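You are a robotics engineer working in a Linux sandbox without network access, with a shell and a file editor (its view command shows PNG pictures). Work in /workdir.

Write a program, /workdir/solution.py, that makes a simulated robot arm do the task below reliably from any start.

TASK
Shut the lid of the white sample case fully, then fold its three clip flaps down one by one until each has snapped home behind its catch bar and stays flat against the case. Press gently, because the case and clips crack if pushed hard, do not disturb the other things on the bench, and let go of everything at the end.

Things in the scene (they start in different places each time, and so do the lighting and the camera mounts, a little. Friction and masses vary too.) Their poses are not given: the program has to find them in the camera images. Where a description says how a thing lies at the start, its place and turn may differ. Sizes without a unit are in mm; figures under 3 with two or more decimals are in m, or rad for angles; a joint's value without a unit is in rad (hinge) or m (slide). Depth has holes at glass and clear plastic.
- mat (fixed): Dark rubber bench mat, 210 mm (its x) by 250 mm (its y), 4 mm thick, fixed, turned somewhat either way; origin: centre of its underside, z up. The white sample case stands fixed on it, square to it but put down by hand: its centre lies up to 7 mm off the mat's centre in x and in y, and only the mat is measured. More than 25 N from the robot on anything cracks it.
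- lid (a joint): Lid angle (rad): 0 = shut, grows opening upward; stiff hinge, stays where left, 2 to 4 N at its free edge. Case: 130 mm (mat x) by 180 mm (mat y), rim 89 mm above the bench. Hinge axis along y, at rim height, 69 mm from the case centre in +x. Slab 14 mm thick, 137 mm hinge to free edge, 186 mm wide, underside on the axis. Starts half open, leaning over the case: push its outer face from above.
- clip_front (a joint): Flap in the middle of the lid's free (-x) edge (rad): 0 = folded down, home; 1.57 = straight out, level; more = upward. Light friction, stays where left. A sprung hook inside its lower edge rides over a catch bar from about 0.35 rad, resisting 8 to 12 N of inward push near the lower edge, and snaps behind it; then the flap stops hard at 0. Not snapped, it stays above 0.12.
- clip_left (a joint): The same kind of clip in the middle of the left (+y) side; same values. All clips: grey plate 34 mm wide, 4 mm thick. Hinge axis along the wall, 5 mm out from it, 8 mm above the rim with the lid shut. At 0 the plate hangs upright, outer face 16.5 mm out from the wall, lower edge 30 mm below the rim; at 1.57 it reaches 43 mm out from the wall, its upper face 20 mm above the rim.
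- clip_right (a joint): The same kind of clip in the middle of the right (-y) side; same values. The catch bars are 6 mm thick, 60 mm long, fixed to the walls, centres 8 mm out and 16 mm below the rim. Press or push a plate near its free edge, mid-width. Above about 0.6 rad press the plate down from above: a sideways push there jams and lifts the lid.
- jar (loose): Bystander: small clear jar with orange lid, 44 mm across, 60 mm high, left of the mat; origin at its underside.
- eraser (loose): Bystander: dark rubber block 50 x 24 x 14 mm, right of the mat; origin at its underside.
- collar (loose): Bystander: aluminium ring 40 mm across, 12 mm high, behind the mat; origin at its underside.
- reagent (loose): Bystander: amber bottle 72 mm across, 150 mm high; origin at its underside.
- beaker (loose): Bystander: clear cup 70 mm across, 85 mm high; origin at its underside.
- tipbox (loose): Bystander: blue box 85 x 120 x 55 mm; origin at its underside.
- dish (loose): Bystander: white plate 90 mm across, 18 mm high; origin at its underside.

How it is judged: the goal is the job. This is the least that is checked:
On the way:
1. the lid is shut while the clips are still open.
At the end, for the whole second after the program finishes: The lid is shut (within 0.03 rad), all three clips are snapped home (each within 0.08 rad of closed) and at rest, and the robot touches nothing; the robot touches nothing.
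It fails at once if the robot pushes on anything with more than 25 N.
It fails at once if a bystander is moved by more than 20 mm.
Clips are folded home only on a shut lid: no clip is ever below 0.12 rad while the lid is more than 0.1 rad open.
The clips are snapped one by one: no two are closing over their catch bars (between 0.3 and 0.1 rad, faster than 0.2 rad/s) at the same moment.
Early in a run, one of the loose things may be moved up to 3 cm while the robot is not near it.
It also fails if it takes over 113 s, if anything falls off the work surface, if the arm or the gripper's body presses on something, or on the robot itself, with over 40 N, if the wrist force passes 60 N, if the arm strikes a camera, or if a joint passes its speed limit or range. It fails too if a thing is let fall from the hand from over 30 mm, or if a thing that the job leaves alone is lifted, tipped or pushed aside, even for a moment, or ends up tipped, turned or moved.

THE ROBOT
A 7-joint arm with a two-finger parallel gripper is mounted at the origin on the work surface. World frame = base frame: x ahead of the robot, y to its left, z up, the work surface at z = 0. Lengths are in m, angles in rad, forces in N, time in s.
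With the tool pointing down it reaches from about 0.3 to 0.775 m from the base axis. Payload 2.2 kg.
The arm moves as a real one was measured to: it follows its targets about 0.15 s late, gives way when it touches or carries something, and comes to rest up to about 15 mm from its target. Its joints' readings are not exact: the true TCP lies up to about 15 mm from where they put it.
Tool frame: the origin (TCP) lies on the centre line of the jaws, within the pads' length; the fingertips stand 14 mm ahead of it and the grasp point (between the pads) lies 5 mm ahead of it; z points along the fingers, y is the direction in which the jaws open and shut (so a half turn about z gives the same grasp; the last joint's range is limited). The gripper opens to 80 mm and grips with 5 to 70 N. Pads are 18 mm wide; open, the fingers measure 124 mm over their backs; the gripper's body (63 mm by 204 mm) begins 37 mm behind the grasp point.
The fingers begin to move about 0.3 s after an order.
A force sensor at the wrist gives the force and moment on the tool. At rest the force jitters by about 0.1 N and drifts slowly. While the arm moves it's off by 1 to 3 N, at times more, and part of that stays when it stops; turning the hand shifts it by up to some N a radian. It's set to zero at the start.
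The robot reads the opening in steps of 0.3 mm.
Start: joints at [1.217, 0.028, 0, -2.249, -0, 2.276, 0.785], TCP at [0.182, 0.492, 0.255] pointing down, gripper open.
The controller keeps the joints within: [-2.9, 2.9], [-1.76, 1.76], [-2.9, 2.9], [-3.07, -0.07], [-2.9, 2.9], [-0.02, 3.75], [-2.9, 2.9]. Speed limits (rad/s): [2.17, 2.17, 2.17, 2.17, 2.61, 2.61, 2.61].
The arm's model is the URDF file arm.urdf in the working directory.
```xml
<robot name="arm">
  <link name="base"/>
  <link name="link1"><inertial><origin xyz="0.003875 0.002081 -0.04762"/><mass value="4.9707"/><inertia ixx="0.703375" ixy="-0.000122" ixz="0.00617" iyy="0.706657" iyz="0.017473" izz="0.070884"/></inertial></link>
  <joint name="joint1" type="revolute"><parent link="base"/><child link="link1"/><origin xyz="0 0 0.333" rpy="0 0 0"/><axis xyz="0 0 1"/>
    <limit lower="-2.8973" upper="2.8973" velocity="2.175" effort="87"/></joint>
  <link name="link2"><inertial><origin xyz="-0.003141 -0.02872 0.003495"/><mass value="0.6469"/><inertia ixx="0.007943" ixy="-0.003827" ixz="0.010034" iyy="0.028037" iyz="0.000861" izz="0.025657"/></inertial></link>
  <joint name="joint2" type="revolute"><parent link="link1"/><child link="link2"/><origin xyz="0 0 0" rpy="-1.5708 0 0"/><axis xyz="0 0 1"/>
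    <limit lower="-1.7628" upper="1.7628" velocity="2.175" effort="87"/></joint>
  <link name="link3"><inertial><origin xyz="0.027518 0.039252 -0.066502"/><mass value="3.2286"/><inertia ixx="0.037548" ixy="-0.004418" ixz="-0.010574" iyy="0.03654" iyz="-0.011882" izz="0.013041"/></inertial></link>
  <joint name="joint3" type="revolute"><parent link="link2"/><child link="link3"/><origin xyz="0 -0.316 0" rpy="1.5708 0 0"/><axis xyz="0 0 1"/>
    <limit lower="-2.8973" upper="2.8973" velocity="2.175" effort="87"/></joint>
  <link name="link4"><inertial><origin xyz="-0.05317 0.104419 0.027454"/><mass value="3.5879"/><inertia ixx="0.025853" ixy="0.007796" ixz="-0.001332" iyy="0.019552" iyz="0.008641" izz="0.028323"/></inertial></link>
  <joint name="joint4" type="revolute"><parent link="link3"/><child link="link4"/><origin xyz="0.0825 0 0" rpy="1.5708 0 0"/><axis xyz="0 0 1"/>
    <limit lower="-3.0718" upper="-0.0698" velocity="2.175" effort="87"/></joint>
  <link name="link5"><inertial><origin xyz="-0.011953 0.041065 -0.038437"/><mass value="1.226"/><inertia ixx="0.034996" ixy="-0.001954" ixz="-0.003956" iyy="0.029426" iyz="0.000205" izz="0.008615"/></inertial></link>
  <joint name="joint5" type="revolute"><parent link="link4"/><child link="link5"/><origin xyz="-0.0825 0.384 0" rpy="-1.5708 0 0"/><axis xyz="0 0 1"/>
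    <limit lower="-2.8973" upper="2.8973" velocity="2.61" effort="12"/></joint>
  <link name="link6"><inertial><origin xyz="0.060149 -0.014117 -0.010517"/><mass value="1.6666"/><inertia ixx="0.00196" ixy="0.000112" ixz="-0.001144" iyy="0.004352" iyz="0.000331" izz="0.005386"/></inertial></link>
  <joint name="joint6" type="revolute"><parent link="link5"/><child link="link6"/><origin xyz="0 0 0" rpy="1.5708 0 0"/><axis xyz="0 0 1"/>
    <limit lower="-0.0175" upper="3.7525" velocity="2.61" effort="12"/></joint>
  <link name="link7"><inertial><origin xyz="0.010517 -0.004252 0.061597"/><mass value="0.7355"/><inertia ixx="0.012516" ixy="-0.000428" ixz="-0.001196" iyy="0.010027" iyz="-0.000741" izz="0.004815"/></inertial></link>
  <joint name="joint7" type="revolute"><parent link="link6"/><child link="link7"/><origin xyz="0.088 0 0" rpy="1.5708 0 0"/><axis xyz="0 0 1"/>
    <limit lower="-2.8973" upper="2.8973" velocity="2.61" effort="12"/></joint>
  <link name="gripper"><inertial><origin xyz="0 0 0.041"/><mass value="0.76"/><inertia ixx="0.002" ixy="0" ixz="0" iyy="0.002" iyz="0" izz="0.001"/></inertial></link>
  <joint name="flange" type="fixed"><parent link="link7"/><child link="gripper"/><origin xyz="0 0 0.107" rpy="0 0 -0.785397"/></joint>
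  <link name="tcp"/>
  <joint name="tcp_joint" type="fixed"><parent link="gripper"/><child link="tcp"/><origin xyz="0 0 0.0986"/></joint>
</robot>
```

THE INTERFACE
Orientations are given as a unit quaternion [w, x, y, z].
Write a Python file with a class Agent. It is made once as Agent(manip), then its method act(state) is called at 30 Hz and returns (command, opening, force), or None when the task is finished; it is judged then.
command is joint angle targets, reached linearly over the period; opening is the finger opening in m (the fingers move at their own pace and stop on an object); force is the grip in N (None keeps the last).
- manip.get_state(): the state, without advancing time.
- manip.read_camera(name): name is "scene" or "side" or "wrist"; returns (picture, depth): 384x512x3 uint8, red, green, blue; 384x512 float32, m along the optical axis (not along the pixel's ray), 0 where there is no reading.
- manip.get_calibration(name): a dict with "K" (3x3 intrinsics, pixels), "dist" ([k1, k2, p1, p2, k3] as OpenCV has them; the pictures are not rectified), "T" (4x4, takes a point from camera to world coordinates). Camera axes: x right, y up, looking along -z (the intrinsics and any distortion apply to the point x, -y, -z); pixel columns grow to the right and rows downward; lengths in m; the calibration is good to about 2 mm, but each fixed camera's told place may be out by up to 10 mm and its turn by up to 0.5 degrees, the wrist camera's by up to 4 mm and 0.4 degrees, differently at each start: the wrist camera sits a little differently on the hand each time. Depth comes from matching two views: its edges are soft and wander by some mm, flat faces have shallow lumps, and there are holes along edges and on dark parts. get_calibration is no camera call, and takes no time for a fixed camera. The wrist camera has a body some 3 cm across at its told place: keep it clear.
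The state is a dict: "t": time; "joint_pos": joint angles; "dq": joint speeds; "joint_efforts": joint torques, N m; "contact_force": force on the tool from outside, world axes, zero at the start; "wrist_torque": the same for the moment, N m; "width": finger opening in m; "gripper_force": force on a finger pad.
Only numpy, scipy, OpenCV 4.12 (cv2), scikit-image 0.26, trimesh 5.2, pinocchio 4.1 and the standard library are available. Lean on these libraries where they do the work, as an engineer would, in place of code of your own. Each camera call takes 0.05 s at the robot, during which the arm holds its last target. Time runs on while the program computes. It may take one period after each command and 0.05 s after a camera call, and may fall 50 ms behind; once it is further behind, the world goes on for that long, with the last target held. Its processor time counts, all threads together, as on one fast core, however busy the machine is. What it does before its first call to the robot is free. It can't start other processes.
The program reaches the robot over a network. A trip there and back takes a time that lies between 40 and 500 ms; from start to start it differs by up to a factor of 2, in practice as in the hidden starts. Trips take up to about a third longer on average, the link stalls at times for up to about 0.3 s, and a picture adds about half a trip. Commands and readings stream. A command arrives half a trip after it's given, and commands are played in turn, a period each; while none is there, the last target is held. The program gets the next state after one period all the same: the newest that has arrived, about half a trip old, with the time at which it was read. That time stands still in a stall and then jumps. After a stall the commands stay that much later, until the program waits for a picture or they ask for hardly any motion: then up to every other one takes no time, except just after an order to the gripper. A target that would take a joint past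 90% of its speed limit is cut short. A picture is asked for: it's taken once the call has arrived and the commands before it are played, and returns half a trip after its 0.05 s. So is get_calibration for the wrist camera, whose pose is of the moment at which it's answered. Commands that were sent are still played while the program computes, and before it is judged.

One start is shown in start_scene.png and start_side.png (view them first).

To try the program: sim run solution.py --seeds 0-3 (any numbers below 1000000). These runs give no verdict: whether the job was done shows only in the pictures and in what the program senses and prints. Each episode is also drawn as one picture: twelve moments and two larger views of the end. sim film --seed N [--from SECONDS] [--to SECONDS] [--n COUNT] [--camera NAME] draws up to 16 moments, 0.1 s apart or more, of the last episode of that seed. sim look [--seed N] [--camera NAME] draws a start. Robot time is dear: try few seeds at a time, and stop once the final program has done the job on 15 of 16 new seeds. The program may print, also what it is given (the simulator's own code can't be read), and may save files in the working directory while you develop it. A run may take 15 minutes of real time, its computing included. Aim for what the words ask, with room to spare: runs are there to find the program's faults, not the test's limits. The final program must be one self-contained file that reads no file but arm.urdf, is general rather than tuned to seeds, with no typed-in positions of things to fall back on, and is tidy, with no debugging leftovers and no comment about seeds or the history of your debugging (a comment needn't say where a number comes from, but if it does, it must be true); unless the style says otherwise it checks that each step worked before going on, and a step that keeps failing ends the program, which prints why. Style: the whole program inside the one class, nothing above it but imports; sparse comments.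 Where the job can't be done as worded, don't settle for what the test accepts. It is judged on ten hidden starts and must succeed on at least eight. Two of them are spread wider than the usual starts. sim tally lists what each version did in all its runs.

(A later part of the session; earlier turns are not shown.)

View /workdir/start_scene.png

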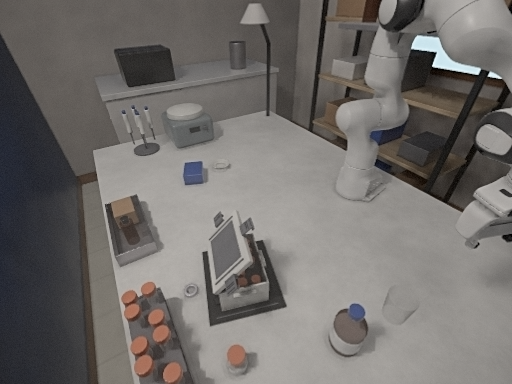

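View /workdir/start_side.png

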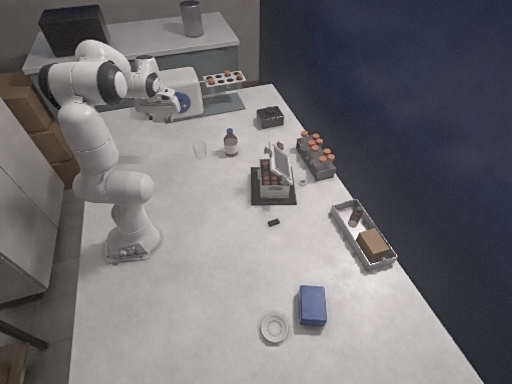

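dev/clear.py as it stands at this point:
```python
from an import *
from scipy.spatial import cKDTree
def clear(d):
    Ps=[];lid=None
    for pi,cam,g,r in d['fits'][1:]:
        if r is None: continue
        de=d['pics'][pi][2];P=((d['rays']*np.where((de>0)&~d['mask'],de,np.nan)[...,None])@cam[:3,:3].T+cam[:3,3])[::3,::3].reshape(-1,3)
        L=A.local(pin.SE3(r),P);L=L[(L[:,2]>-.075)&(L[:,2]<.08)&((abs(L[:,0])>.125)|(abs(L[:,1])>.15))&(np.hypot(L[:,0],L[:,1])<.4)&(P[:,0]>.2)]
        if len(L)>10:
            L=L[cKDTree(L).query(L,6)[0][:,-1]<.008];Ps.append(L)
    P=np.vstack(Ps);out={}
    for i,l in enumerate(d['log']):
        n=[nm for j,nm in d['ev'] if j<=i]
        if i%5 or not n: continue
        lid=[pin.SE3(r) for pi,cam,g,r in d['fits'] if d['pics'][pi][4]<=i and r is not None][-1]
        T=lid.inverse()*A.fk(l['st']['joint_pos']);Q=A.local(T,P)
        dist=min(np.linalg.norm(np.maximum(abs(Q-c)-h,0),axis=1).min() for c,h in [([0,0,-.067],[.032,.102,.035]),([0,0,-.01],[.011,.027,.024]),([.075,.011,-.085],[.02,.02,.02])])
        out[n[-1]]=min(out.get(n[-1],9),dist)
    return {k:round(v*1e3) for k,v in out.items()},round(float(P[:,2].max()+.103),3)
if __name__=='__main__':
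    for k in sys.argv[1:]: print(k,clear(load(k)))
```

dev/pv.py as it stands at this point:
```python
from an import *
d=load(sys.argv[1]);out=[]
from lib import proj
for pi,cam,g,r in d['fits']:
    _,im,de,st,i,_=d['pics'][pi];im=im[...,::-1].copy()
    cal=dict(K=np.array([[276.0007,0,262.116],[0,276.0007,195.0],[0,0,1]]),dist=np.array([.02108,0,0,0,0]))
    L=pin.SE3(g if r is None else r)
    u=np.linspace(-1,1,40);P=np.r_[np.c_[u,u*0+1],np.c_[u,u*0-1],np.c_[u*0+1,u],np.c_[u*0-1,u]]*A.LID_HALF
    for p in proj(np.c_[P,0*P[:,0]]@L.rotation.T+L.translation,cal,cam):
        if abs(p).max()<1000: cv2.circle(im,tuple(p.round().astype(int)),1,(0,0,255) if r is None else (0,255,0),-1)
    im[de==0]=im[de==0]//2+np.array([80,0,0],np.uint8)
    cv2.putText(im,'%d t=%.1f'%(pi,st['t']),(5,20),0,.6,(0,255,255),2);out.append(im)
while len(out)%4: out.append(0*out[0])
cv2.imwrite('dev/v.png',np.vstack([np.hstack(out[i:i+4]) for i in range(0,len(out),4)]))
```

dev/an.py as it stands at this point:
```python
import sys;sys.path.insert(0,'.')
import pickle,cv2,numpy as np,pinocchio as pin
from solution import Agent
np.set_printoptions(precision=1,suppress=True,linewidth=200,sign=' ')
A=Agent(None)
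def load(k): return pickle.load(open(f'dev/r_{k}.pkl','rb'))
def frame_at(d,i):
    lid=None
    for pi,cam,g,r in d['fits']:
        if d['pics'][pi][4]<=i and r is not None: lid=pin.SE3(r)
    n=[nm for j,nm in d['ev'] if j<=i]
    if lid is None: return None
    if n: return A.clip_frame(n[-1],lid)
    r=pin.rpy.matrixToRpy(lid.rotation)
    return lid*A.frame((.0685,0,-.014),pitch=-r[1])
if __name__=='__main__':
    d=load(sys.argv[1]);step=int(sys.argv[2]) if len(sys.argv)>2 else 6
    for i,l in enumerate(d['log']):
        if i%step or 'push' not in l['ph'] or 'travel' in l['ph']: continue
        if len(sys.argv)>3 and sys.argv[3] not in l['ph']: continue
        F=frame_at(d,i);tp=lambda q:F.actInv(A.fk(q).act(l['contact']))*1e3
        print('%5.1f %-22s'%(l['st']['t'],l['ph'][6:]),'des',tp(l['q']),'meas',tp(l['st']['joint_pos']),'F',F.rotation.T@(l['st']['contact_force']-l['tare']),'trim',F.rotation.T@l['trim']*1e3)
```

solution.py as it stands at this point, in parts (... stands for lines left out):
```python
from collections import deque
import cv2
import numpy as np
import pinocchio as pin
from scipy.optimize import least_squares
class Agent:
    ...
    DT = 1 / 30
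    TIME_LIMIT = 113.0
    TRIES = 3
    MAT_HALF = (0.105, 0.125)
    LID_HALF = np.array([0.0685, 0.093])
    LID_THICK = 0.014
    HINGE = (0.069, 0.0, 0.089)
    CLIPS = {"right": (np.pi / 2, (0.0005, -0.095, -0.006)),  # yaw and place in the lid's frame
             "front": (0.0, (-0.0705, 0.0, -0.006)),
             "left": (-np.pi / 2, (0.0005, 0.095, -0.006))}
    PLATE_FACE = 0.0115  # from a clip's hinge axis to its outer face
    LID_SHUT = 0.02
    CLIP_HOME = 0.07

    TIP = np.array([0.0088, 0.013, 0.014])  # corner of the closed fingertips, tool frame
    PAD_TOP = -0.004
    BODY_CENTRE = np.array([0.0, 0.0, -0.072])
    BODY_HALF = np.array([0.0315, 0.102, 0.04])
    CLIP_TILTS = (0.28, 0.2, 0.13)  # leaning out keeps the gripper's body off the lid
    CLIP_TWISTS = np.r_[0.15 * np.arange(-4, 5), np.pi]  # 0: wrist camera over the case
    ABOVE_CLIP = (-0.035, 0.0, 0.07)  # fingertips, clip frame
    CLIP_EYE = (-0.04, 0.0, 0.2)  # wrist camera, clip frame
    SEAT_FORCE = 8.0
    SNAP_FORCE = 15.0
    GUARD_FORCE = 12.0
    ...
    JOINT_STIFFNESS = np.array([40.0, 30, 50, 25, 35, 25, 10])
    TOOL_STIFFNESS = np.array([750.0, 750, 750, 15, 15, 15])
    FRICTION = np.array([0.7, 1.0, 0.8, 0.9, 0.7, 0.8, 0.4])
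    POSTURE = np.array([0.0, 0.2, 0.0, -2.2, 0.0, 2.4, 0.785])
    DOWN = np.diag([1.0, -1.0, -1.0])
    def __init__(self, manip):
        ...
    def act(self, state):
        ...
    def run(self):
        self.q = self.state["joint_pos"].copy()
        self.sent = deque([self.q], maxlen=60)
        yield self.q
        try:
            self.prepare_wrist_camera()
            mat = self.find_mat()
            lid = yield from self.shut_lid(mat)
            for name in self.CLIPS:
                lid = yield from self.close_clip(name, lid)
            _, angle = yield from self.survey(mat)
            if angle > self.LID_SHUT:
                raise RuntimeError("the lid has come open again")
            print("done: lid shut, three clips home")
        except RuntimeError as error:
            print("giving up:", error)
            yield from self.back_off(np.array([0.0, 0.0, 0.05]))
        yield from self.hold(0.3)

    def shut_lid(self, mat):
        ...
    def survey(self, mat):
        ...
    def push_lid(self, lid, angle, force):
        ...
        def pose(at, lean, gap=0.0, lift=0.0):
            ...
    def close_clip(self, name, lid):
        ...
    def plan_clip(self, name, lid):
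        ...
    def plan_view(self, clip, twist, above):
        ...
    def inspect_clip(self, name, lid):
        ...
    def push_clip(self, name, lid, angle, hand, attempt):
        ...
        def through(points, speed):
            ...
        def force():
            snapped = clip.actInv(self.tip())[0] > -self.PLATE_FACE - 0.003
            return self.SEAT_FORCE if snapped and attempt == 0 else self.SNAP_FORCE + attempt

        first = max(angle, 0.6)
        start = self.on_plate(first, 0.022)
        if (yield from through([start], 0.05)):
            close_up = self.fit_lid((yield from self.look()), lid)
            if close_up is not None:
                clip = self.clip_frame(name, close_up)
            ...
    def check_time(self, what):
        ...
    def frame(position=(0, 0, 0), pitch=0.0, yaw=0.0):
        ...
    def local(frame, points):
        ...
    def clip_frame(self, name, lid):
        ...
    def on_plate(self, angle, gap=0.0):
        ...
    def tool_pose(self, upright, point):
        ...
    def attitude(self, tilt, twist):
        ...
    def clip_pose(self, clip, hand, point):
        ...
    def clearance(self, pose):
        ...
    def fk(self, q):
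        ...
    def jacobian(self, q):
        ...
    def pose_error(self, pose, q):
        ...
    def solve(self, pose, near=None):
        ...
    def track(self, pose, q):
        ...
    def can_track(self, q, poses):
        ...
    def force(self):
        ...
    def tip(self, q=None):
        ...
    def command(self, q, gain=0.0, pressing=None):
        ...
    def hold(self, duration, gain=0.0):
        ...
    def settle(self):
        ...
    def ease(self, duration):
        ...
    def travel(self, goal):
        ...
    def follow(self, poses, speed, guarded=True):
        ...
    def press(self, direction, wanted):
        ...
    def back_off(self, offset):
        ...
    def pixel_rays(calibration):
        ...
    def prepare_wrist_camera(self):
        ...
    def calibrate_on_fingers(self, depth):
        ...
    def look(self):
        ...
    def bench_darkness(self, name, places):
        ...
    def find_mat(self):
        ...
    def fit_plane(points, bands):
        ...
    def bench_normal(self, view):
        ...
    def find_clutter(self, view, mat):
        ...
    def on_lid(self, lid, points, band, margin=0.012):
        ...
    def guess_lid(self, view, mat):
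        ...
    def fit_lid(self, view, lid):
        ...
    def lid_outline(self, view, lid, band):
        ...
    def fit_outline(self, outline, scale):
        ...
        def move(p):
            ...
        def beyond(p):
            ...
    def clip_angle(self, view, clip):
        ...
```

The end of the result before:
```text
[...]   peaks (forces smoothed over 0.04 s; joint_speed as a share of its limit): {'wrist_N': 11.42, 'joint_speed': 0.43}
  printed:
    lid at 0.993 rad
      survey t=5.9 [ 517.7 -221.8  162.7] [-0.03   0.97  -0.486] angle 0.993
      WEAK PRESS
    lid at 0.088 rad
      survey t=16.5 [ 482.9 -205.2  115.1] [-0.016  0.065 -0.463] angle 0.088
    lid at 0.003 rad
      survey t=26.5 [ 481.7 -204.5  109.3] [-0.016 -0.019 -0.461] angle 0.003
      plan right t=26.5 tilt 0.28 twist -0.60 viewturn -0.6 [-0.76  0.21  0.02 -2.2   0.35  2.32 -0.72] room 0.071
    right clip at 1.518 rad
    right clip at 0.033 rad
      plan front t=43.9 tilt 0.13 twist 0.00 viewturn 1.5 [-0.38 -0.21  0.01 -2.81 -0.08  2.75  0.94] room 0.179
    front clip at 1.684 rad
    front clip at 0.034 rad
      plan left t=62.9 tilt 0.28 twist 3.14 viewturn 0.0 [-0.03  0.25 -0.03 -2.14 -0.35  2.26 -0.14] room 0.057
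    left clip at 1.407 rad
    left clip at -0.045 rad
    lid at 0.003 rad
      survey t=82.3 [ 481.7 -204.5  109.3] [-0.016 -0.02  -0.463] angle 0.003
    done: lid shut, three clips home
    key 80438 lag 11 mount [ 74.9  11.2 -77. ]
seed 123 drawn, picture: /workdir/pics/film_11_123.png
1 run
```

```bash
cd /workdir; cat > dev/summ.py <<'E'
from an import *
from clear import clear
import itertools
for k in sys.argv[1:]:
    d=load(k);print(k,'clear',clear(d)[0],'lim %.2f'%min(np.minimum(l['st']['joint_pos']-A.lower,A.upper-l['st']['joint_pos']).min() for l in d['log']),'travelF %.1f'%max(np.linalg.norm(l['st']['contact_force']-l['tare']) for l in d['log'] if l['ph'].endswith('travel')))
    for ph,g in itertools.groupby(enumerate(d['log']),lambda x:x[1]['ph']):
        g=list(g)
        if ph.endswith('clip/press'):
            F=frame_at(d,g[0][0]);P=np.array([F.actInv(A.fk(l['st']['joint_pos']).act(l['contact']))*1e3 for _,l in g]);f=np.array([np.linalg.norm(l['st']['contact_force']-l['tare']) for _,l in g])
            pre=P[:,0]<P[-1,0]-4
            i=f[pre].argmax() if pre.any() else 0
            print('    t=%.1f dur %.1f hump %.1fN at x=%.1f, dip %.1fN; end'%(g[0][1]['st']['t'],len(g)/30,f[i],P[i,0],f[i:].min()),P[-1],'%.1fN'%f[-1])
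E
python dev/summ.py 79365 80438 82715 80643; python dev/pv.py 80438; cp dev/v.png dev/v2.png;  python dev/pv.py 79365
```

View /workdir/dev/v.png

View /workdir/dev/v2.png

```text
79365 clear {'right': 233, 'front': 144, 'left': 50} lim 0.14 travelF 3.0
    t=28.3 dur 3.4 hump 6.0N at x=-19.8, dip 0.2N; end [-10.4  -0.8 -33.9] 7.2N
    t=58.2 dur 3.1 hump 5.0N at x=-21.2, dip 0.4N; end [-12.4  -0.1 -33. ] 15.6N
    t=76.4 dur 3.5 hump 5.5N at x=-19.8, dip 0.7N; end [-11.4  -0.3 -34.5] 7.4N
80438 clear {'right': 61, 'front': 175, 'left': 52} lim 0.26 travelF 2.8
    t=36.3 dur 3.3 hump 5.6N at x=-17.3, dip 0.6N; end [ -8.9  -0.7 -35.1] 7.1N
    t=54.4 dur 2.4 hump 5.4N at x=-21.1, dip 0.3N; end [-13.   -0.3 -32.6] 7.8N
    t=71.8 dur 3.1 hump 5.5N at x=-19.3, dip 0.9N; end [-10.6   0.7 -34.5] 7.7N
82715 clear {'right': 162, 'front': 164, 'left': 23} lim 0.15 travelF 3.0
    t=27.5 dur 3.1 hump 6.1N at x=-19.4, dip 0.4N; end [-10.6   0.1 -33.1] 7.3N
    t=45.8 dur 2.6 hump 5.4N at x=-21.3, dip 0.6N; end [-12.8  -0.7 -31.7] 7.6N
    t=62.4 dur 3.6 hump 5.5N at x=-20.2, dip 0.1N; end [-11.7   0.3 -36.4] 7.5N
80643 clear {'right': 129, 'front': 171, 'left': 60} lim 0.12 travelF 3.2
    t=29.8 dur 3.5 hump 5.8N at x=-19.2, dip 0.9N; end [ -9.8  -0.9 -34.5] 7.0N
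    t=47.7 dur 2.3 hump 5.2N at x=-20.0, dip 0.3N; end [-12.2  -0.2 -32. ] 6.9N
    t=64.3 dur 2.8 hump 6.1N at x=-21.1, dip 0.5N; end [-12.6   1.  -32.6] 7.7N
```

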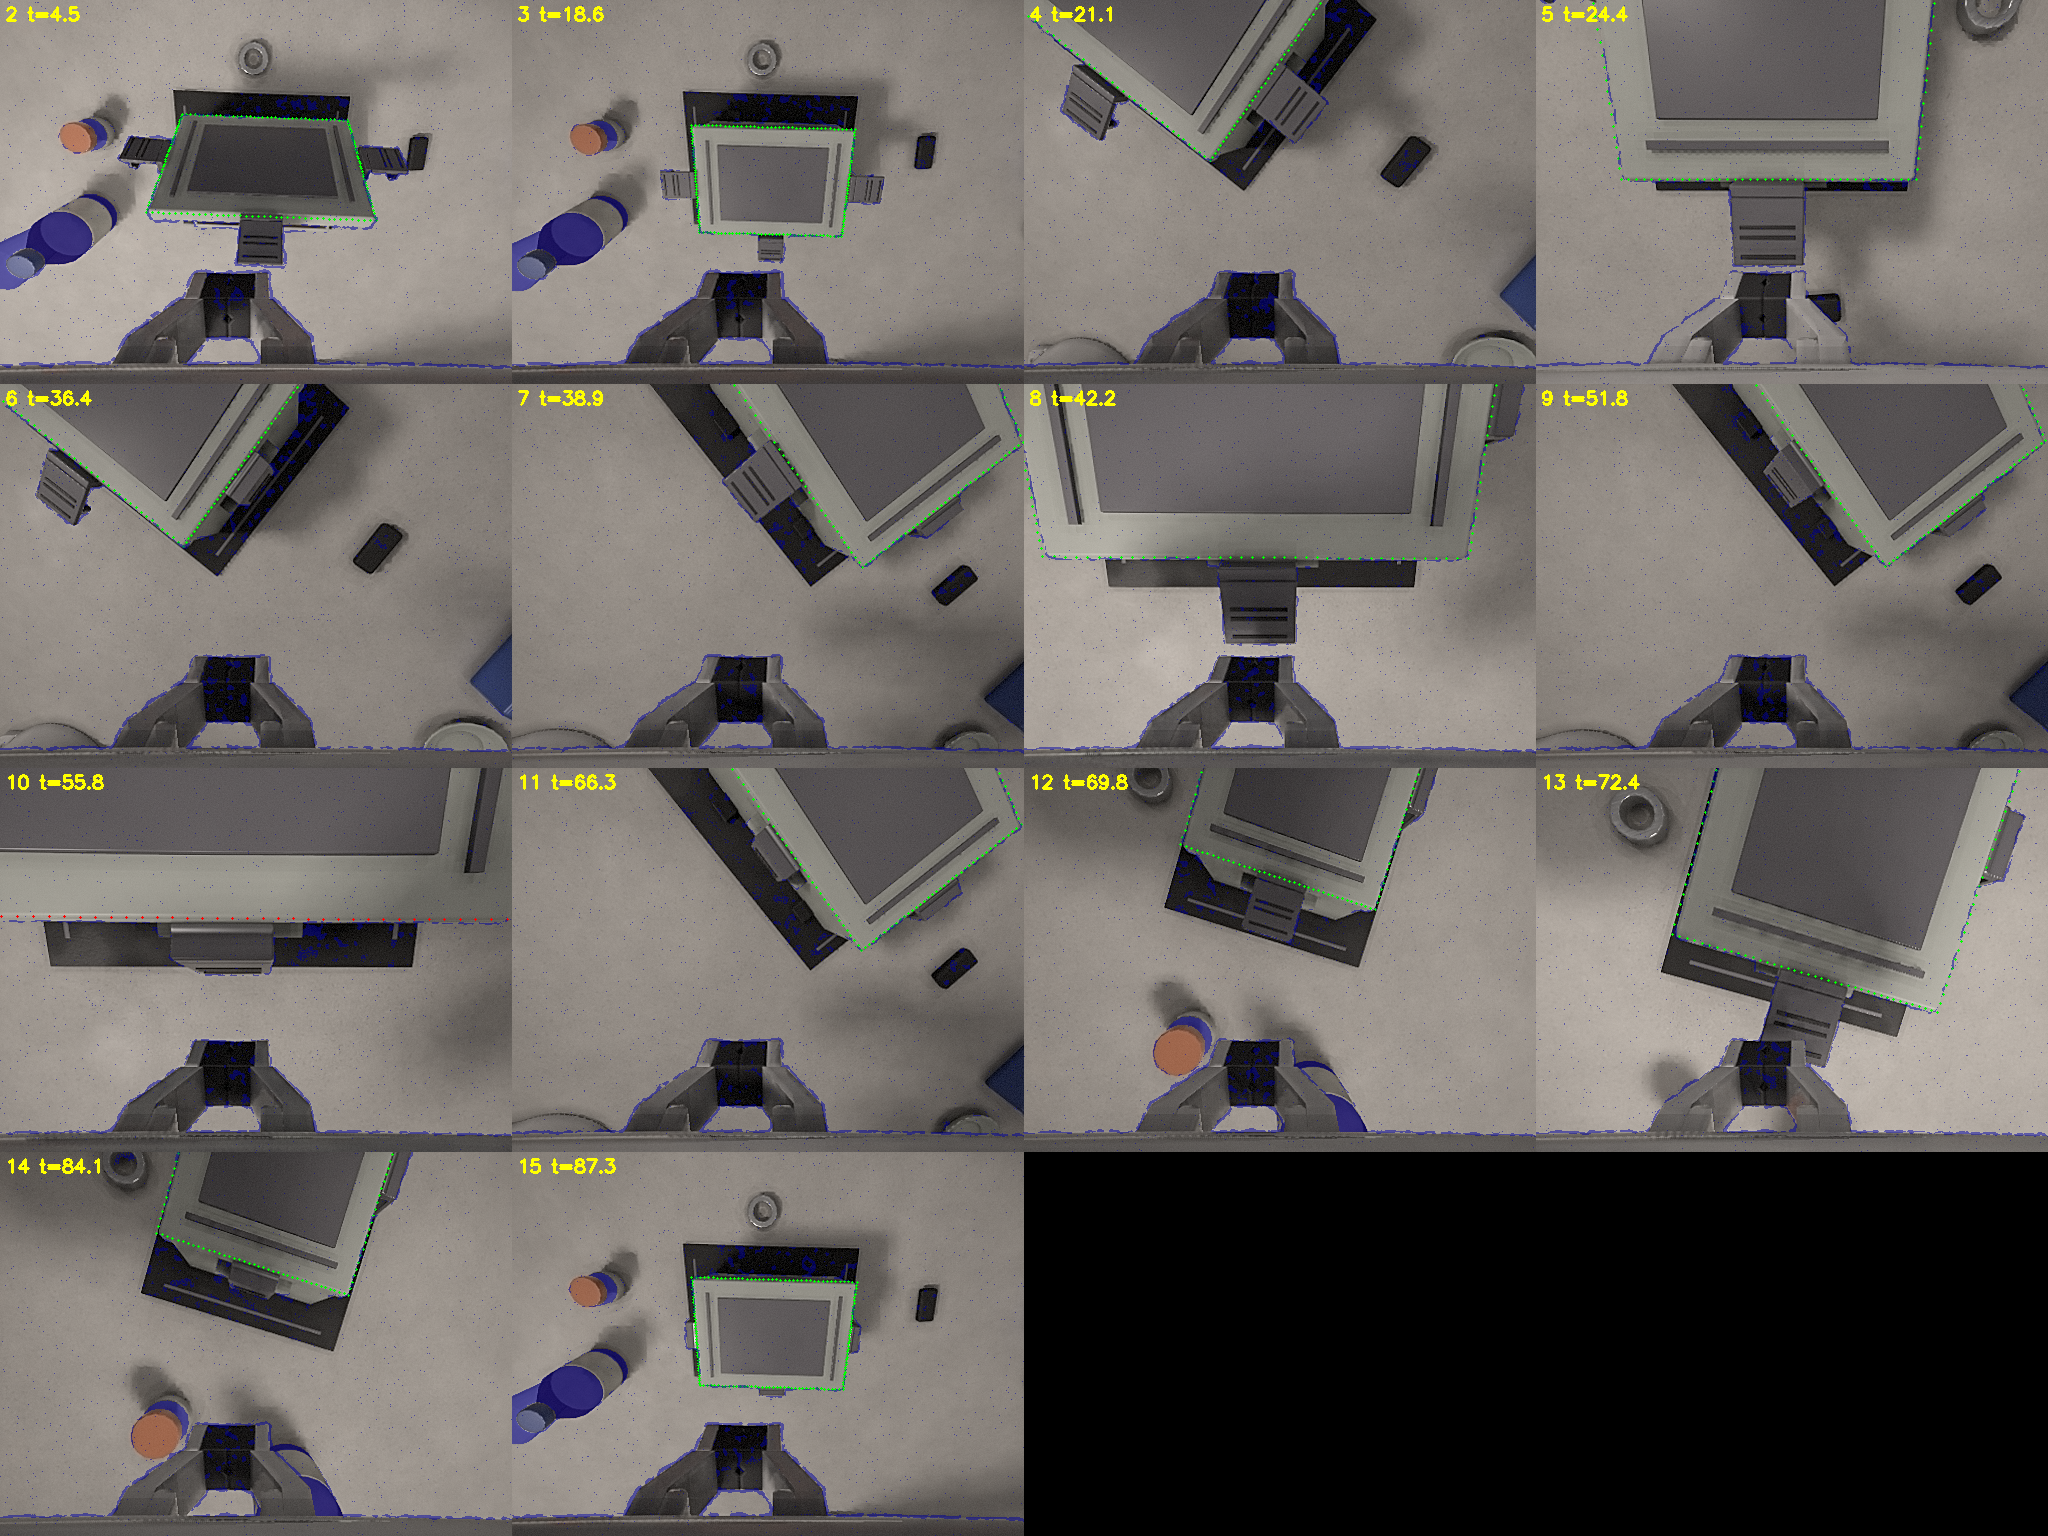

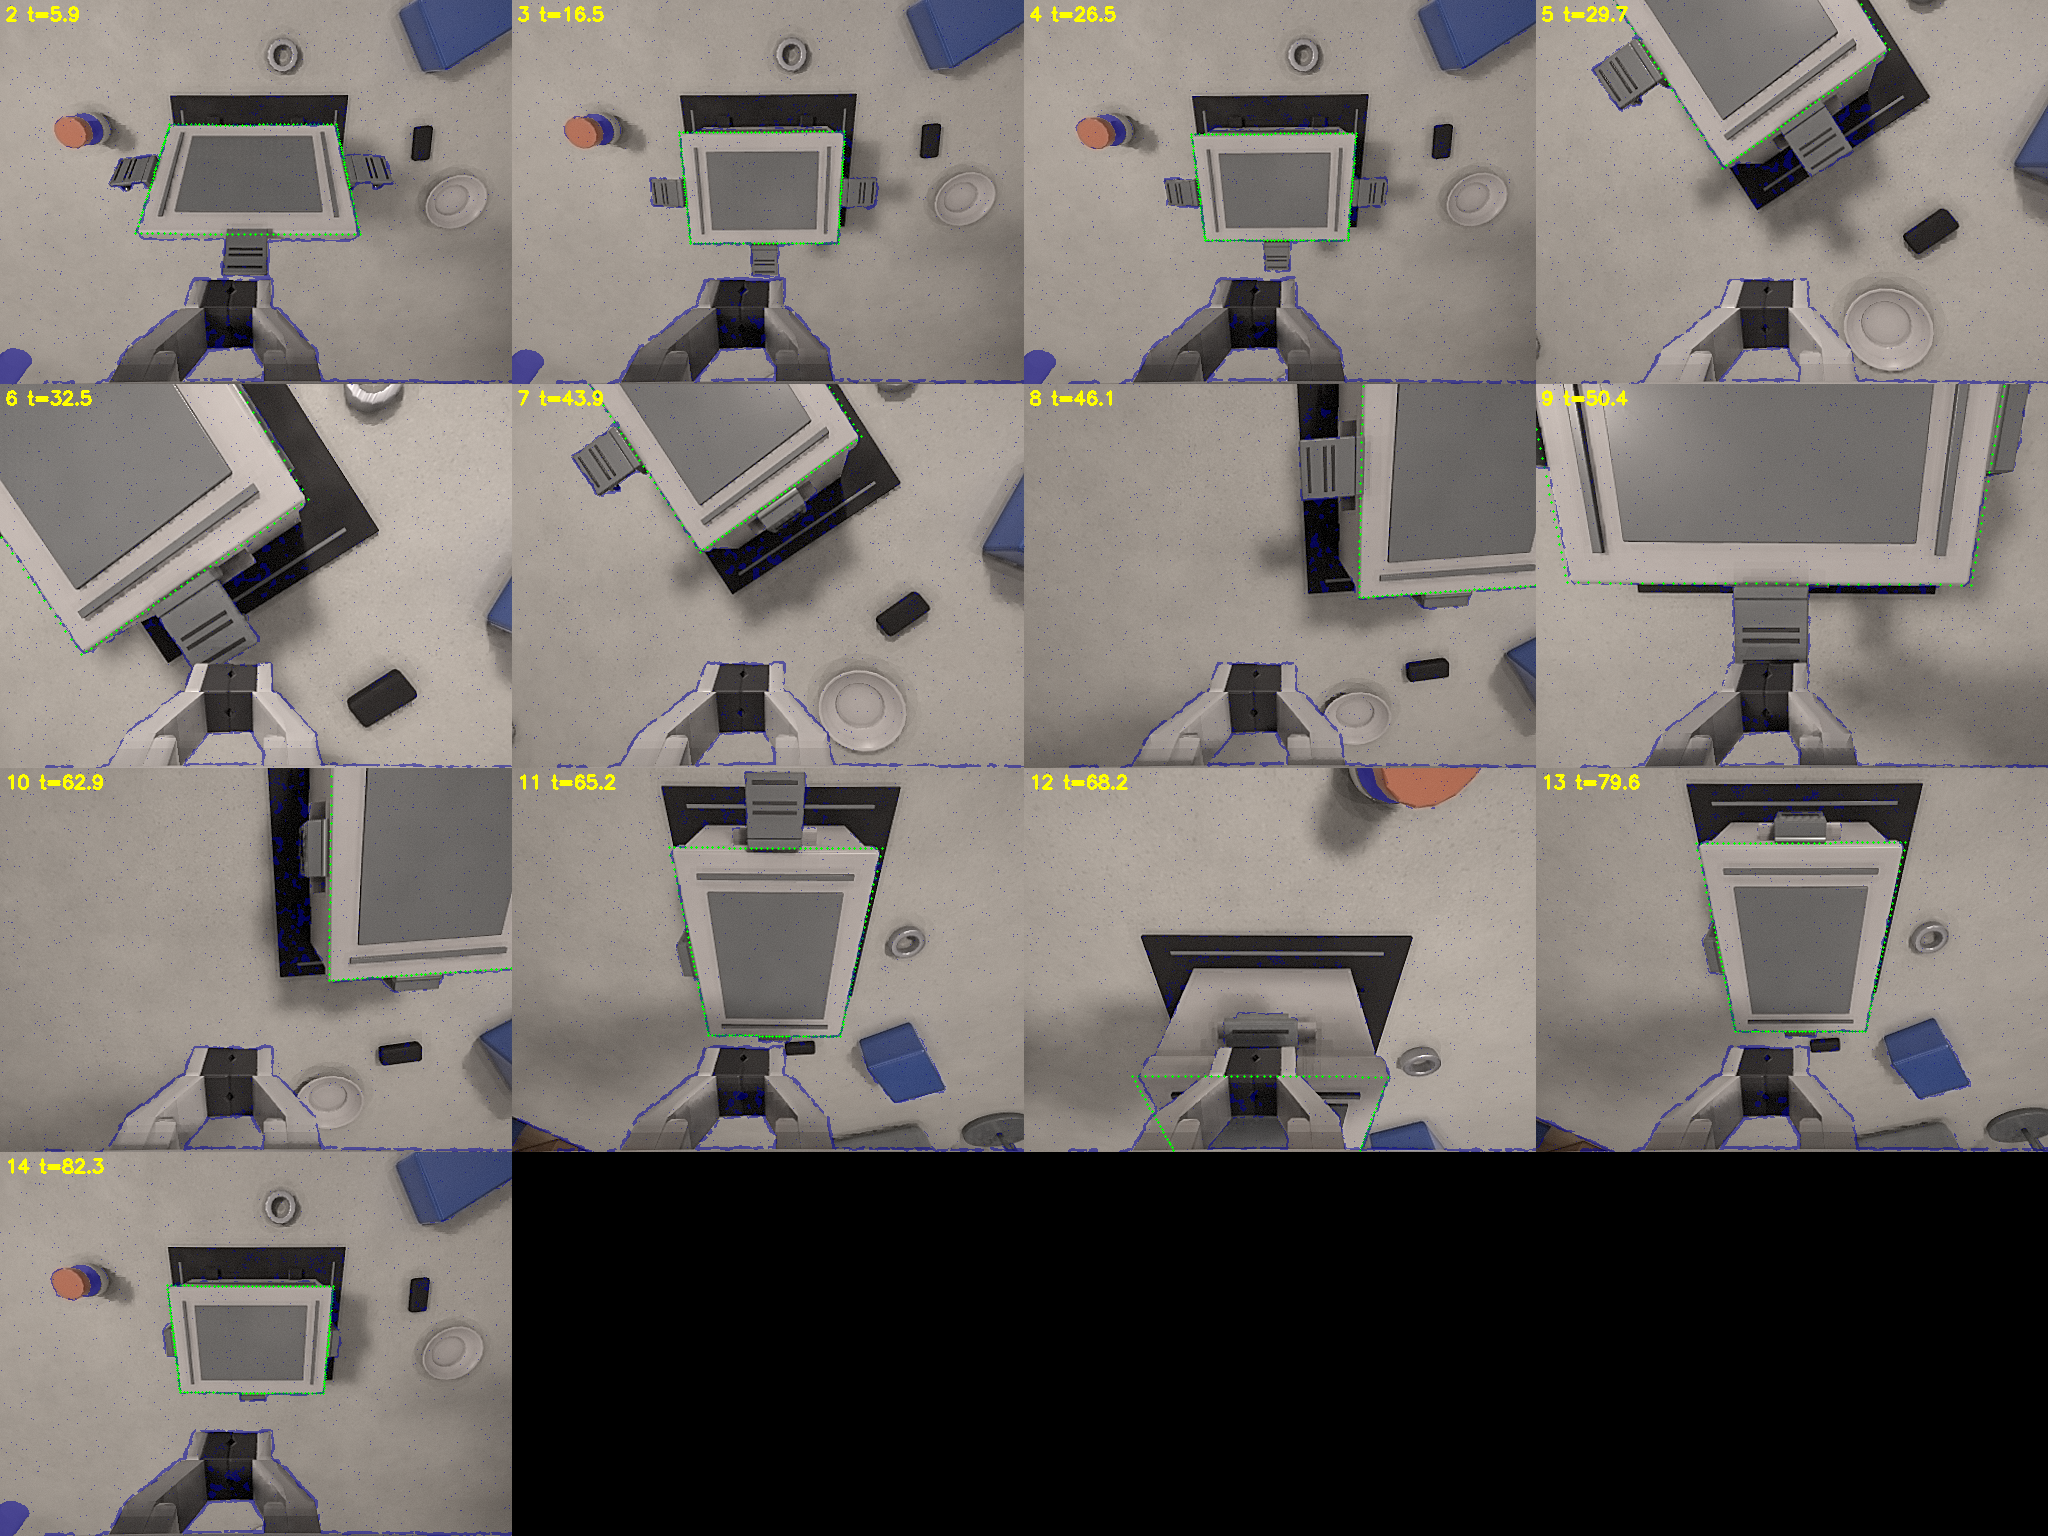

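```bash
cd /workdir; python - <<'E'
s=open('solution.py').read()
s=s.replace("CLIP_HOME = 0.07","CLIP_HOME = 0.1  # between home (0.08) and not snapped (0.12)").replace("CLIP_TILTS = (0.28, 0.2, 0.13)","CLIP_TILTS = (0.28, 0.2, 0.13, 0.06)")
s=s.replace('''            if close_up is not None:
                clip =''','''            if close_up is not None and np.linalg.norm(close_up.translation - lid.translation) < 0.008:
                clip =''')
open('solution.py','w').write(s)
s=open('dev/sweep.py').read()
import re
s=re.sub(r"cs=list\(itertools.product\(.*",'cs=[(round(r*np.cos(b),3).item(),round(r*np.sin(b),3).item(),round(b+y,2),1.2) for r in (.44,.46,.48,.5,.66) for b in (-.45,0,.45) for y in (-.7,-.3,0,.3,.7)]',s)
open('dev/sweep.py','w').write(s)
E
OMP_NUM_THREADS=1 python dev/sweep.py | sed 's/lid shut, three clips home//;s/0.28\/-*0.00\/v-*0.0/-/g' | cut -c1-175; python -c "
import pickle,numpy as np
for k in (79365,80438,82715,80643): print(pickle.load(open(f'dev/r_{k}.pkl','rb'))['mount'][0].round(4))"
```

```text
(0.396, -0.191, -1.15, 1.2) done:  t 88 tw ['-' '0.13/0.00/v0.0' '0.28/-0.45/v-0.5'] q3 [-0.06  0.03 -0.02] err 0.1 low 0.167 clear 0.041 lim 0.15 v 1.25 q4 -2.92 cpu 0.1
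(0.396, -0.191, -0.75, 1.2) done:  t 84 tw ['-' '0.13/-0.15/v1.5' '0.28/0.45/v0.5'] q3 [-0.01 -1.18 -0.02] err 0.0 low 0.167 clear 0.042 lim 0.11 v 1.18 q4 -2.92 cpu 0.3
(0.396, -0.191, -0.45, 1.2) done:  t 84 tw ['-' '0.13/0.00/v1.5' '0.28/0.30/v0.3'] q3 [ 0.01 -1.26 -0.01] err 0.0 low 0.167 clear 0.042 lim 0.09 v 1.20 q4 -2.92 cpu 0.2
(0.396, -0.191, -0.15, 1.2) done:  t 84 tw ['-' '0.20/0.00/v0.9' '0.28/0.15/v0.2'] q3 [0.01 1.28 0.01] err 0.0 low 0.167 clear 0.042 lim 0.08 v 1.24 q4 -2.92 cpu 0.2
(0.396, -0.191, 0.25, 1.2) done:  t 80 tw ['-' '0.28/0.15/v0.1' '0.28/0.15/v0.2'] q3 [0.02 0.53 0.06] err 0.1 low 0.167 clear 0.041 lim 0.14 v 1.22 q4 -2.92 cpu 0.1
(0.44, 0.0, -0.7, 1.2) done:  t 80 tw ['-' '0.13/0.00/v0.0' '0.28/0.15/v0.2'] q3 [-0.06  0.03 -1.18] err 0.1 low 0.167 clear 0.041 lim 0.15 v 1.22 q4 -2.92 cpu 0.1
(0.44, 0.0, -0.3, 1.2) done:  t 83 tw ['-' '0.13/-0.15/v1.5' '0.28/0.45/v0.5'] q3 [-0.01 -1.18 -0.02] err 0.0 low 0.167 clear 0.042 lim 0.11 v 1.18 q4 -2.92 cpu 0.3
(0.44, 0.0, 0, 1.2) done:  t 83 tw ['-' '0.13/0.00/v1.5' '0.28/0.30/v0.3'] q3 [ 0.01 -1.25 -0.01] err 0.0 low 0.167 clear 0.042 lim 0.09 v 1.19 q4 -2.92 cpu 0.2
(0.44, 0.0, 0.3, 1.2) done:  t 83 tw ['-' '0.20/0.00/v0.9' '0.28/0.15/v0.2'] q3 [0.01 1.27 0.01] err 0.0 low 0.167 clear 0.042 lim 0.08 v 1.25 q4 -2.92 cpu 0.2
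(0.44, 0.0, 0.7, 1.2) done:  t 80 tw ['-' '0.28/0.15/v0.1' '0.28/0.15/v0.2'] q3 [0.02 0.51 0.06] err 0.1 low 0.167 clear 0.041 lim 0.14 v 1.23 q4 -2.92 cpu 0.1
(0.396, 0.191, -0.25, 1.2) done:  t 79 tw ['-' '0.13/0.00/v0.0' '0.28/0.15/v0.2'] q3 [-0.06  0.03 -1.18] err 0.1 low 0.167 clear 0.041 lim 0.15 v 1.22 q4 -2.92 cpu 0.1
(0.396, 0.191, 0.15, 1.2) done:  t 82 tw ['-' '0.20/0.00/v1.5' '0.28/0.45/v0.5'] q3 [-0.01 -1.28 -0.02] err 0.0 low 0.167 clear 0.042 lim 0.11 v 1.18 q4 -2.92 cpu 0.2
(0.396, 0.191, 0.45, 1.2) done:  t 82 tw ['-' '0.13/0.00/v1.5' '0.28/0.30/v0.3'] q3 [ 0.01 -1.26 -0.01] err 0.0 low 0.167 clear 0.042 lim 0.09 v 1.20 q4 -2.92 cpu 0.2
(0.396, 0.191, 0.75, 1.2) done:  t 82 tw ['-' '0.20/0.00/v0.9' '0.28/0.15/v0.2'] q3 [0.01 1.28 0.01] err 0.0 low 0.167 clear 0.042 lim 0.08 v 1.25 q4 -2.92 cpu 0.2
(0.396, 0.191, 1.15, 1.2) done:  t 79 tw ['-' '0.28/0.15/v0.1' '0.28/0.15/v0.2'] q3 [0.02 0.52 0.06] err 0.1 low 0.167 clear 0.041 lim 0.14 v 1.22 q4 -2.92 cpu 0.1
(0.414, -0.2, -1.15, 1.2) done:  t 86 tw ['-' '0.28/0.15/v0.2' '0.28/-0.45/v-0.5'] q3 [-0.05  0.06 -0.02] err 0.1 low 0.167 clear 0.042 lim 0.15 v 1.25 q4 -2.92 cpu 0.1
(0.414, -0.2, -0.75, 1.2) done:  t 83 tw ['-' '0.06/0.00/v-0.9' '0.28/0.30/v0.3'] q3 [-0.01  0.01 -0.52] err 0.0 low 0.167 clear 0.042 lim 0.15 v 1.23 q4 -2.91 cpu 0.2
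(0.414, -0.2, -0.45, 1.2) done:  t 83 tw ['-' '0.06/0.00/v1.5' '0.28/0.30/v0.3'] q3 [ 0.01 -0.19 -0.01] err 0.0 low 0.167 clear 0.042 lim 0.12 v 1.23 q4 -2.93 cpu 0.2
(0.414, -0.2, -0.15, 1.2) done:  t 84 tw ['-' '0.06/0.00/v1.5' '0.28/0.15/v0.2'] q3 [ 0.02 -0.01  0.  ] err 0.0 low 0.167 clear 0.042 lim 0.10 v 1.24 q4 -2.91 cpu 0.2
(0.414, -0.2, 0.25, 1.2) done:  t 82 tw ['-' '0.28/-0.15/v0.9' '-'] q3 [ 0.02 -0.06  0.05] err 3.9 low 0.167 clear 0.042 lim 0.08 v 1.23 q4 -2.84 cpu 0.0
(0.46, 0.0, -0.7, 1.2) done:  t 79 tw ['-' '0.28/0.15/v0.2' '0.28/0.15/v0.2'] q3 [-0.05  0.06 -1.14] err 0.1 low 0.167 clear 0.042 lim 0.15 v 1.21 q4 -2.92 cpu 0.1
(0.46, 0.0, -0.3, 1.2) done:  t 82 tw ['-' '0.06/0.00/v-0.9' '0.28/0.30/v0.3'] q3 [-0.01  0.01 -0.51] err 0.0 low 0.167 clear 0.042 lim 0.15 v 1.23 q4 -2.90 cpu 0.2
(0.46, 0.0, 0, 1.2) done:  t 83 tw ['-' '0.06/0.00/v1.5' '0.28/0.30/v0.3'] q3 [ 0.01 -0.14 -0.01] err 0.0 low 0.167 clear 0.042 lim 0.12 v 1.23 q4 -2.93 cpu 0.2
(0.46, 0.0, 0.3, 1.2) done:  t 83 tw ['-' '0.06/0.00/v1.5' '0.28/0.15/v0.2'] q3 [ 0.02 -0.01  0.  ] err 0.0 low 0.167 clear 0.042 lim 0.10 v 1.24 q4 -2.90 cpu 0.2
(0.46, 0.0, 0.7, 1.2) done:  t 81 tw ['-' '0.28/-0.15/v0.9' '-'] q3 [ 0.02 -0.06  0.05] err 3.8 low 0.167 clear 0.042 lim 0.08 v 1.23 q4 -2.84 cpu 0.0
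(0.414, 0.2, -0.25, 1.2) done:  t 78 tw ['-' '0.28/0.15/v0.2' '0.28/0.15/v0.2'] q3 [-0.05  0.06 -1.14] err 0.1 low 0.167 clear 0.042 lim 0.15 v 1.21 q4 -2.92 cpu 0.1
(0.414, 0.2, 0.15, 1.2) done:  t 81 tw ['-' '0.06/0.00/v-0.9' '0.28/0.30/v0.3'] q3 [-0.01  0.01 -0.52] err 0.0 low 0.167 clear 0.042 lim 0.15 v 1.23 q4 -2.91 cpu 0.3
(0.414, 0.2, 0.45, 1.2) done:  t 82 tw ['-' '0.06/0.00/v1.5' '0.28/0.30/v0.3'] q3 [ 0.01 -0.19 -0.01] err 0.0 low 0.167 clear 0.042 lim 0.12 v 1.23 q4 -2.93 cpu 0.2
(0.414, 0.2, 0.75, 1.2) done:  t 82 tw ['-' '0.06/0.00/v1.5' '0.28/0.15/v0.2'] q3 [ 0.02 -0.01  0.  ] err 0.0 low 0.167 clear 0.042 lim 0.10 v 1.24 q4 -2.91 cpu 0.2
(0.414, 0.2, 1.15, 1.2) done:  t 80 tw ['-' '0.28/-0.15/v0.9' '-'] q3 [ 0.02 -0.06  0.05] err 3.9 low 0.167 clear 0.042 lim 0.08 v 1.23 q4 -2.84 cpu 0.0
(0.432, -0.209, -1.15, 1.2) done:  t 86 tw ['-' '-' '0.28/-0.45/v-0.5'] q3 [-0.04  0.06 -0.02] err 0.1 low 0.167 clear 0.042 lim 0.20 v 1.25 q4 -2.84 cpu 0.1
(0.432, -0.209, -0.75, 1.2) done:  t 82 tw ['-' '0.13/0.00/v-0.9' '0.28/0.30/v0.3'] q3 [ 0.    0.02 -0.4 ] err 0.0 low 0.167 clear 0.042 lim 0.15 v 1.23 q4 -2.89 cpu 0.1
(0.432, -0.209, -0.45, 1.2) done:  t 84 tw ['-' '0.13/0.00/v1.5' '0.28/0.30/v0.3'] q3 [ 0.02 -0.   -0.02] err 0.0 low 0.167 clear 0.042 lim 0.15 v 1.23 q4 -2.91 cpu 0.1
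(0.432, -0.209, -0.15, 1.2) done:  t 82 tw ['-' '0.13/0.00/v0.9' '0.28/0.15/v0.2'] q3 [ 0.02 -0.02 -0.01] err 0.0 low 0.167 clear 0.042 lim 0.13 v 1.22 q4 -2.89 cpu 0.1
(0.432, -0.209, 0.25, 1.2) done:  t 80 tw ['-' '-' '-'] q3 [ 0.02 -0.05  0.04] err 0.1 low 0.167 clear 0.042 lim 0.09 v 1.20 q4 -2.90 cpu 0.0
(0.48, 0.0, -0.7, 1.2) done:  t 79 tw ['-' '-' '0.28/0.15/v0.2'] q3 [-0.04  0.05 -1.11] err 0.1 low 0.167 clear 0.042 lim 0.15 v 1.21 q4 -2.84 cpu 0.1
(0.48, 0.0, -0.3, 1.2) done:  t 82 tw ['-' '0.13/0.00/v-0.9' '0.28/0.30/v0.3'] q3 [ 0.    0.02 -0.4 ] err 0.0 low 0.167 clear 0.042 lim 0.15 v 1.23 q4 -2.89 cpu 0.1
(0.48, 0.0, 0, 1.2) done:  t 81 tw ['-' '0.13/0.00/v-0.9' '0.28/0.30/v0.3'] q3 [ 0.02  0.   -0.02] err 0.0 low 0.167 clear 0.042 lim 0.15 v 1.21 q4 -2.92 cpu 0.1
(0.48, 0.0, 0.3, 1.2) done:  t 82 tw ['-' '0.13/0.00/v0.9' '0.28/0.15/v0.2'] q3 [ 0.02 -0.02 -0.01] err 0.0 low 0.167 clear 0.042 lim 0.13 v 1.22 q4 -2.89 cpu 0.1
(0.48, 0.0, 0.7, 1.2) done:  t 79 tw ['-' '-' '-'] q3 [ 0.02 -0.05  0.04] err 0.1 low 0.167 clear 0.042 lim 0.09 v 1.20 q4 -2.90 cpu 0.0
(0.432, 0.209, -0.25, 1.2) done:  t 78 tw ['-' '-' '0.28/0.15/v0.2'] q3 [-0.04  0.05 -1.11] err 0.1 low 0.167 clear 0.042 lim 0.15 v 1.21 q4 -2.84 cpu 0.1
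(0.432, 0.209, 0.15, 1.2) done:  t 81 tw ['-' '0.13/0.00/v-0.9' '0.28/0.30/v0.3'] q3 [ 0.    0.02 -0.4 ] err 0.0 low 0.167 clear 0.042 lim 0.15 v 1.23 q4 -2.89 cpu 0.1
(0.432, 0.209, 0.45, 1.2) done:  t 80 tw ['-' '0.13/0.00/v-0.9' '0.28/0.30/v0.3'] q3 [ 0.02  0.   -0.02] err 0.0 low 0.167 clear 0.042 lim 0.15 v 1.21 q4 -2.92 cpu 0.1
(0.432, 0.209, 0.75, 1.2) done:  t 81 tw ['-' '0.13/0.00/v0.9' '0.28/0.15/v0.2'] q3 [ 0.02 -0.02 -0.01] err 0.0 low 0.167 clear 0.042 lim 0.13 v 1.22 q4 -2.89 cpu 0.1
(0.432, 0.209, 1.15, 1.2) done:  t 78 tw ['-' '-' '-'] q3 [ 0.02 -0.06  0.04] err 0.1 low 0.167 clear 0.042 lim 0.09 v 1.20 q4 -2.90 cpu 0.0
(0.45, -0.217, -1.15, 1.2) done:  t 87 tw ['-' '-' '0.28/-0.45/v-0.5'] q3 [-0.03  0.04 -0.02] err 0.1 low 0.167 clear 0.042 lim 0.27 v 1.25 q4 -2.78 cpu 0.1
(0.45, -0.217, -0.75, 1.2) done:  t 82 tw ['-' '0.13/0.00/v-0.9' '0.28/0.30/v0.3'] q3 [ 0.01  0.01 -0.31] err 0.0 low 0.167 clear 0.042 lim 0.15 v 1.23 q4 -2.83 cpu 0.1
(0.45, -0.217, -0.45, 1.2) done:  t 83 tw ['-' '0.20/0.00/v-0.9' '0.28/0.15/v0.2'] q3 [ 0.02  0.   -0.25] err 0.0 low 0.167 clear 0.042 lim 0.12 v 1.22 q4 -2.90 cpu 0.0
(0.45, -0.217, -0.15, 1.2) done:  t 82 tw ['-' '0.13/0.00/v0.9' '0.28/0.00/v0.9'] q3 [ 0.02 -0.01 -0.07] err 0.0 low 0.167 clear 0.042 lim 0.08 v 1.18 q4 -2.84 cpu 0.1
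(0.45, -0.217, 0.25, 1.2) done:  t 80 tw ['-' '-' '-'] q3 [ 0.02 -0.04  0.03] err 0.1 low 0.167 clear 0.042 lim 0.15 v 1.21 q4 -2.84 cpu 0.0
(0.5, 0.0, -0.7, 1.2) done:  t 79 tw ['-' '-' '0.28/0.15/v0.2'] q3 [-0.03  0.04 -1.08] err 0.1 low 0.167 clear 0.042 lim 0.15 v 1.20 q4 -2.78 cpu 0.1
(0.5, 0.0, -0.3, 1.2) done:  t 82 tw ['-' '0.13/0.00/v-0.9' '0.28/0.30/v0.3'] q3 [ 0.01  0.01 -0.31] err 0.0 low 0.167 clear 0.042 lim 0.15 v 1.23 q4 -2.82 cpu 0.1
(0.5, 0.0, 0, 1.2) done:  t 82 tw ['-' '0.20/0.00/v-0.9' '0.28/0.15/v0.2'] q3 [ 0.02  0.   -0.24] err 0.0 low 0.167 clear 0.042 lim 0.12 v 1.22 q4 -2.90 cpu 0.0
(0.5, 0.0, 0.3, 1.2) done:  t 81 tw ['-' '0.13/0.00/v0.9' '0.28/0.00/v0.9'] q3 [ 0.02 -0.01 -0.05] err 0.0 low 0.167 clear 0.042 lim 0.08 v 1.18 q4 -2.84 cpu 0.1
(0.5, 0.0, 0.7, 1.2) done:  t 79 tw ['-' '-' '-'] q3 [ 0.02 -0.04  0.03] err 0.1 low 0.167 clear 0.042 lim 0.15 v 1.21 q4 -2.84 cpu 0.0
(0.45, 0.217, -0.25, 1.2) done:  t 78 tw ['-' '-' '0.28/0.15/v0.2'] q3 [-0.03  0.04 -1.08] err 0.1 low 0.167 clear 0.042 lim 0.15 v 1.20 q4 -2.78 cpu 0.1
(0.45, 0.217, 0.15, 1.2) done:  t 81 tw ['-' '0.13/0.00/v-0.9' '0.28/0.30/v0.3'] q3 [ 0.01  0.01 -0.31] err 0.0 low 0.167 clear 0.042 lim 0.15 v 1.23 q4 -2.83 cpu 0.1
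(0.45, 0.217, 0.45, 1.2) done:  t 81 tw ['-' '0.20/0.00/v-0.9' '0.28/0.15/v0.2'] q3 [ 0.02 -0.   -0.25] err 0.0 low 0.167 clear 0.042 lim 0.12 v 1.22 q4 -2.90 cpu 0.0
(0.45, 0.217, 0.75, 1.2) done:  t 80 tw ['-' '0.13/0.00/v0.9' '0.28/0.00/v0.9'] q3 [ 0.02 -0.01 -0.05] err 0.0 low 0.167 clear 0.042 lim 0.08 v 1.18 q4 -2.84 cpu 0.1
(0.45, 0.217, 1.15, 1.2) done:  t 78 tw ['-' '-' '-'] q3 [ 0.02 -0.04  0.03] err 0.1 low 0.167 clear 0.042 lim 0.15 v 1.21 q4 -2.84 cpu 0.0
(0.594, -0.287, -1.15, 1.2) done:  t 86 tw ['-' '-' '0.28/-0.45/v-1.5'] q3 [ 0.04 -0.05 -0.03] err 0.1 low 0.167 clear 0.042 lim 0.33 v 1.23 q4 -2.29 cpu 0.1
(0.594, -0.287, -0.75, 1.2) done:  t 80 tw ['-' '-' '0.28/0.15/v0.2'] q3 [ 0.05 -0.03 -0.27] err 0.0 low 0.167 clear 0.042 lim 0.13 v 1.18 q4 -2.50 cpu 0.0
(0.594, -0.287, -0.45, 1.2) done:  t 80 tw ['-' '-' '-'] q3 [ 0.05  0.   -0.15] err 0.0 low 0.167 clear 0.042 lim 0.12 v 1.15 q4 -2.57 cpu 0.0
(0.594, -0.287, -0.15, 1.2) done:  t 80 tw ['-' '-' '-'] q3 [ 0.04  0.03 -0.05] err 0.0 low 0.167 clear 0.042 lim 0.27 v 1.17 q4 -2.53 cpu 0.0
(0.594, -0.287, 0.25, 1.2) done:  t 81 tw ['0.28/0.15/v-0.9' '-' '-'] q3 [ 0.03  0.05 -0.04] err 0.0 low 0.167 clear 0.042 lim 0.57 v 1.19 q4 -2.36 cpu 0.0
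(0.66, 0.0, -0.7, 1.2) done:  t 79 tw ['-' '-' '0.20/0.45/v0.9'] q3 [ 0.04 -0.05 -0.2 ] err 0.0 low 0.167 clear 0.042 lim 0.14 v 1.19 q4 -2.29 cpu 0.1
(0.66, 0.0, -0.3, 1.2) done:  t 79 tw ['-' '-' '0.28/0.15/v0.2'] q3 [ 0.05 -0.03 -0.27] err 0.0 low 0.167 clear 0.042 lim 0.13 v 1.18 q4 -2.50 cpu 0.0
(0.66, 0.0, 0, 1.2) done:  t 79 tw ['-' '-' '-'] q3 [ 0.05 -0.   -0.15] err 0.0 low 0.167 clear 0.042 lim 0.12 v 1.15 q4 -2.57 cpu 0.0
(0.66, 0.0, 0.3, 1.2) done:  t 79 tw ['-' '-' '-'] q3 [ 0.04  0.03 -0.05] err 0.0 low 0.167 clear 0.042 lim 0.27 v 1.17 q4 -2.53 cpu 0.0
(0.66, 0.0, 0.7, 1.2) done:  t 80 tw ['0.28/0.15/v-0.9' '-' '-'] q3 [ 0.03  0.05 -0.04] err 0.0 low 0.167 clear 0.042 lim 0.57 v 1.19 q4 -2.35 cpu 0.0
(0.594, 0.287, -0.25, 1.2) done:  t 78 tw ['-' '-' '0.20/0.45/v0.9'] q3 [ 0.04 -0.05 -0.2 ] err 0.0 low 0.167 clear 0.042 lim 0.14 v 1.19 q4 -2.29 cpu 0.2
(0.594, 0.287, 0.15, 1.2) done:  t 78 tw ['-' '-' '0.28/0.15/v0.2'] q3 [ 0.05 -0.03 -0.27] err 0.0 low 0.167 clear 0.042 lim 0.13 v 1.18 q4 -2.50 cpu 0.0
(0.594, 0.287, 0.45, 1.2) done:  t 78 tw ['-' '-' '-'] q3 [ 0.05 -0.   -0.15] err 0.0 low 0.167 clear 0.042 lim 0.12 v 1.15 q4 -2.57 cpu 0.0
(0.594, 0.287, 0.75, 1.2) done:  t 78 tw ['-' '-' '-'] q3 [ 0.04  0.03 -0.05] err 0.0 low 0.167 clear 0.042 lim 0.27 v 1.17 q4 -2.53 cpu 0.0
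(0.594, 0.287, 1.15, 1.2) done:  t 79 tw ['0.28/0.15/v-0.9' '-' '-'] q3 [ 0.03  0.05 -0.04] err 0.0 low 0.167 clear 0.042 lim 0.57 v 1.19 q4 -2.36 cpu 0.0
[-0.      0.9393  0.3431  0.0739]
[-0.      0.9393  0.3431  0.0749]
[-0.      0.9393  0.3431  0.0767]
[-0.      0.9393  0.3431  0.0772]
```

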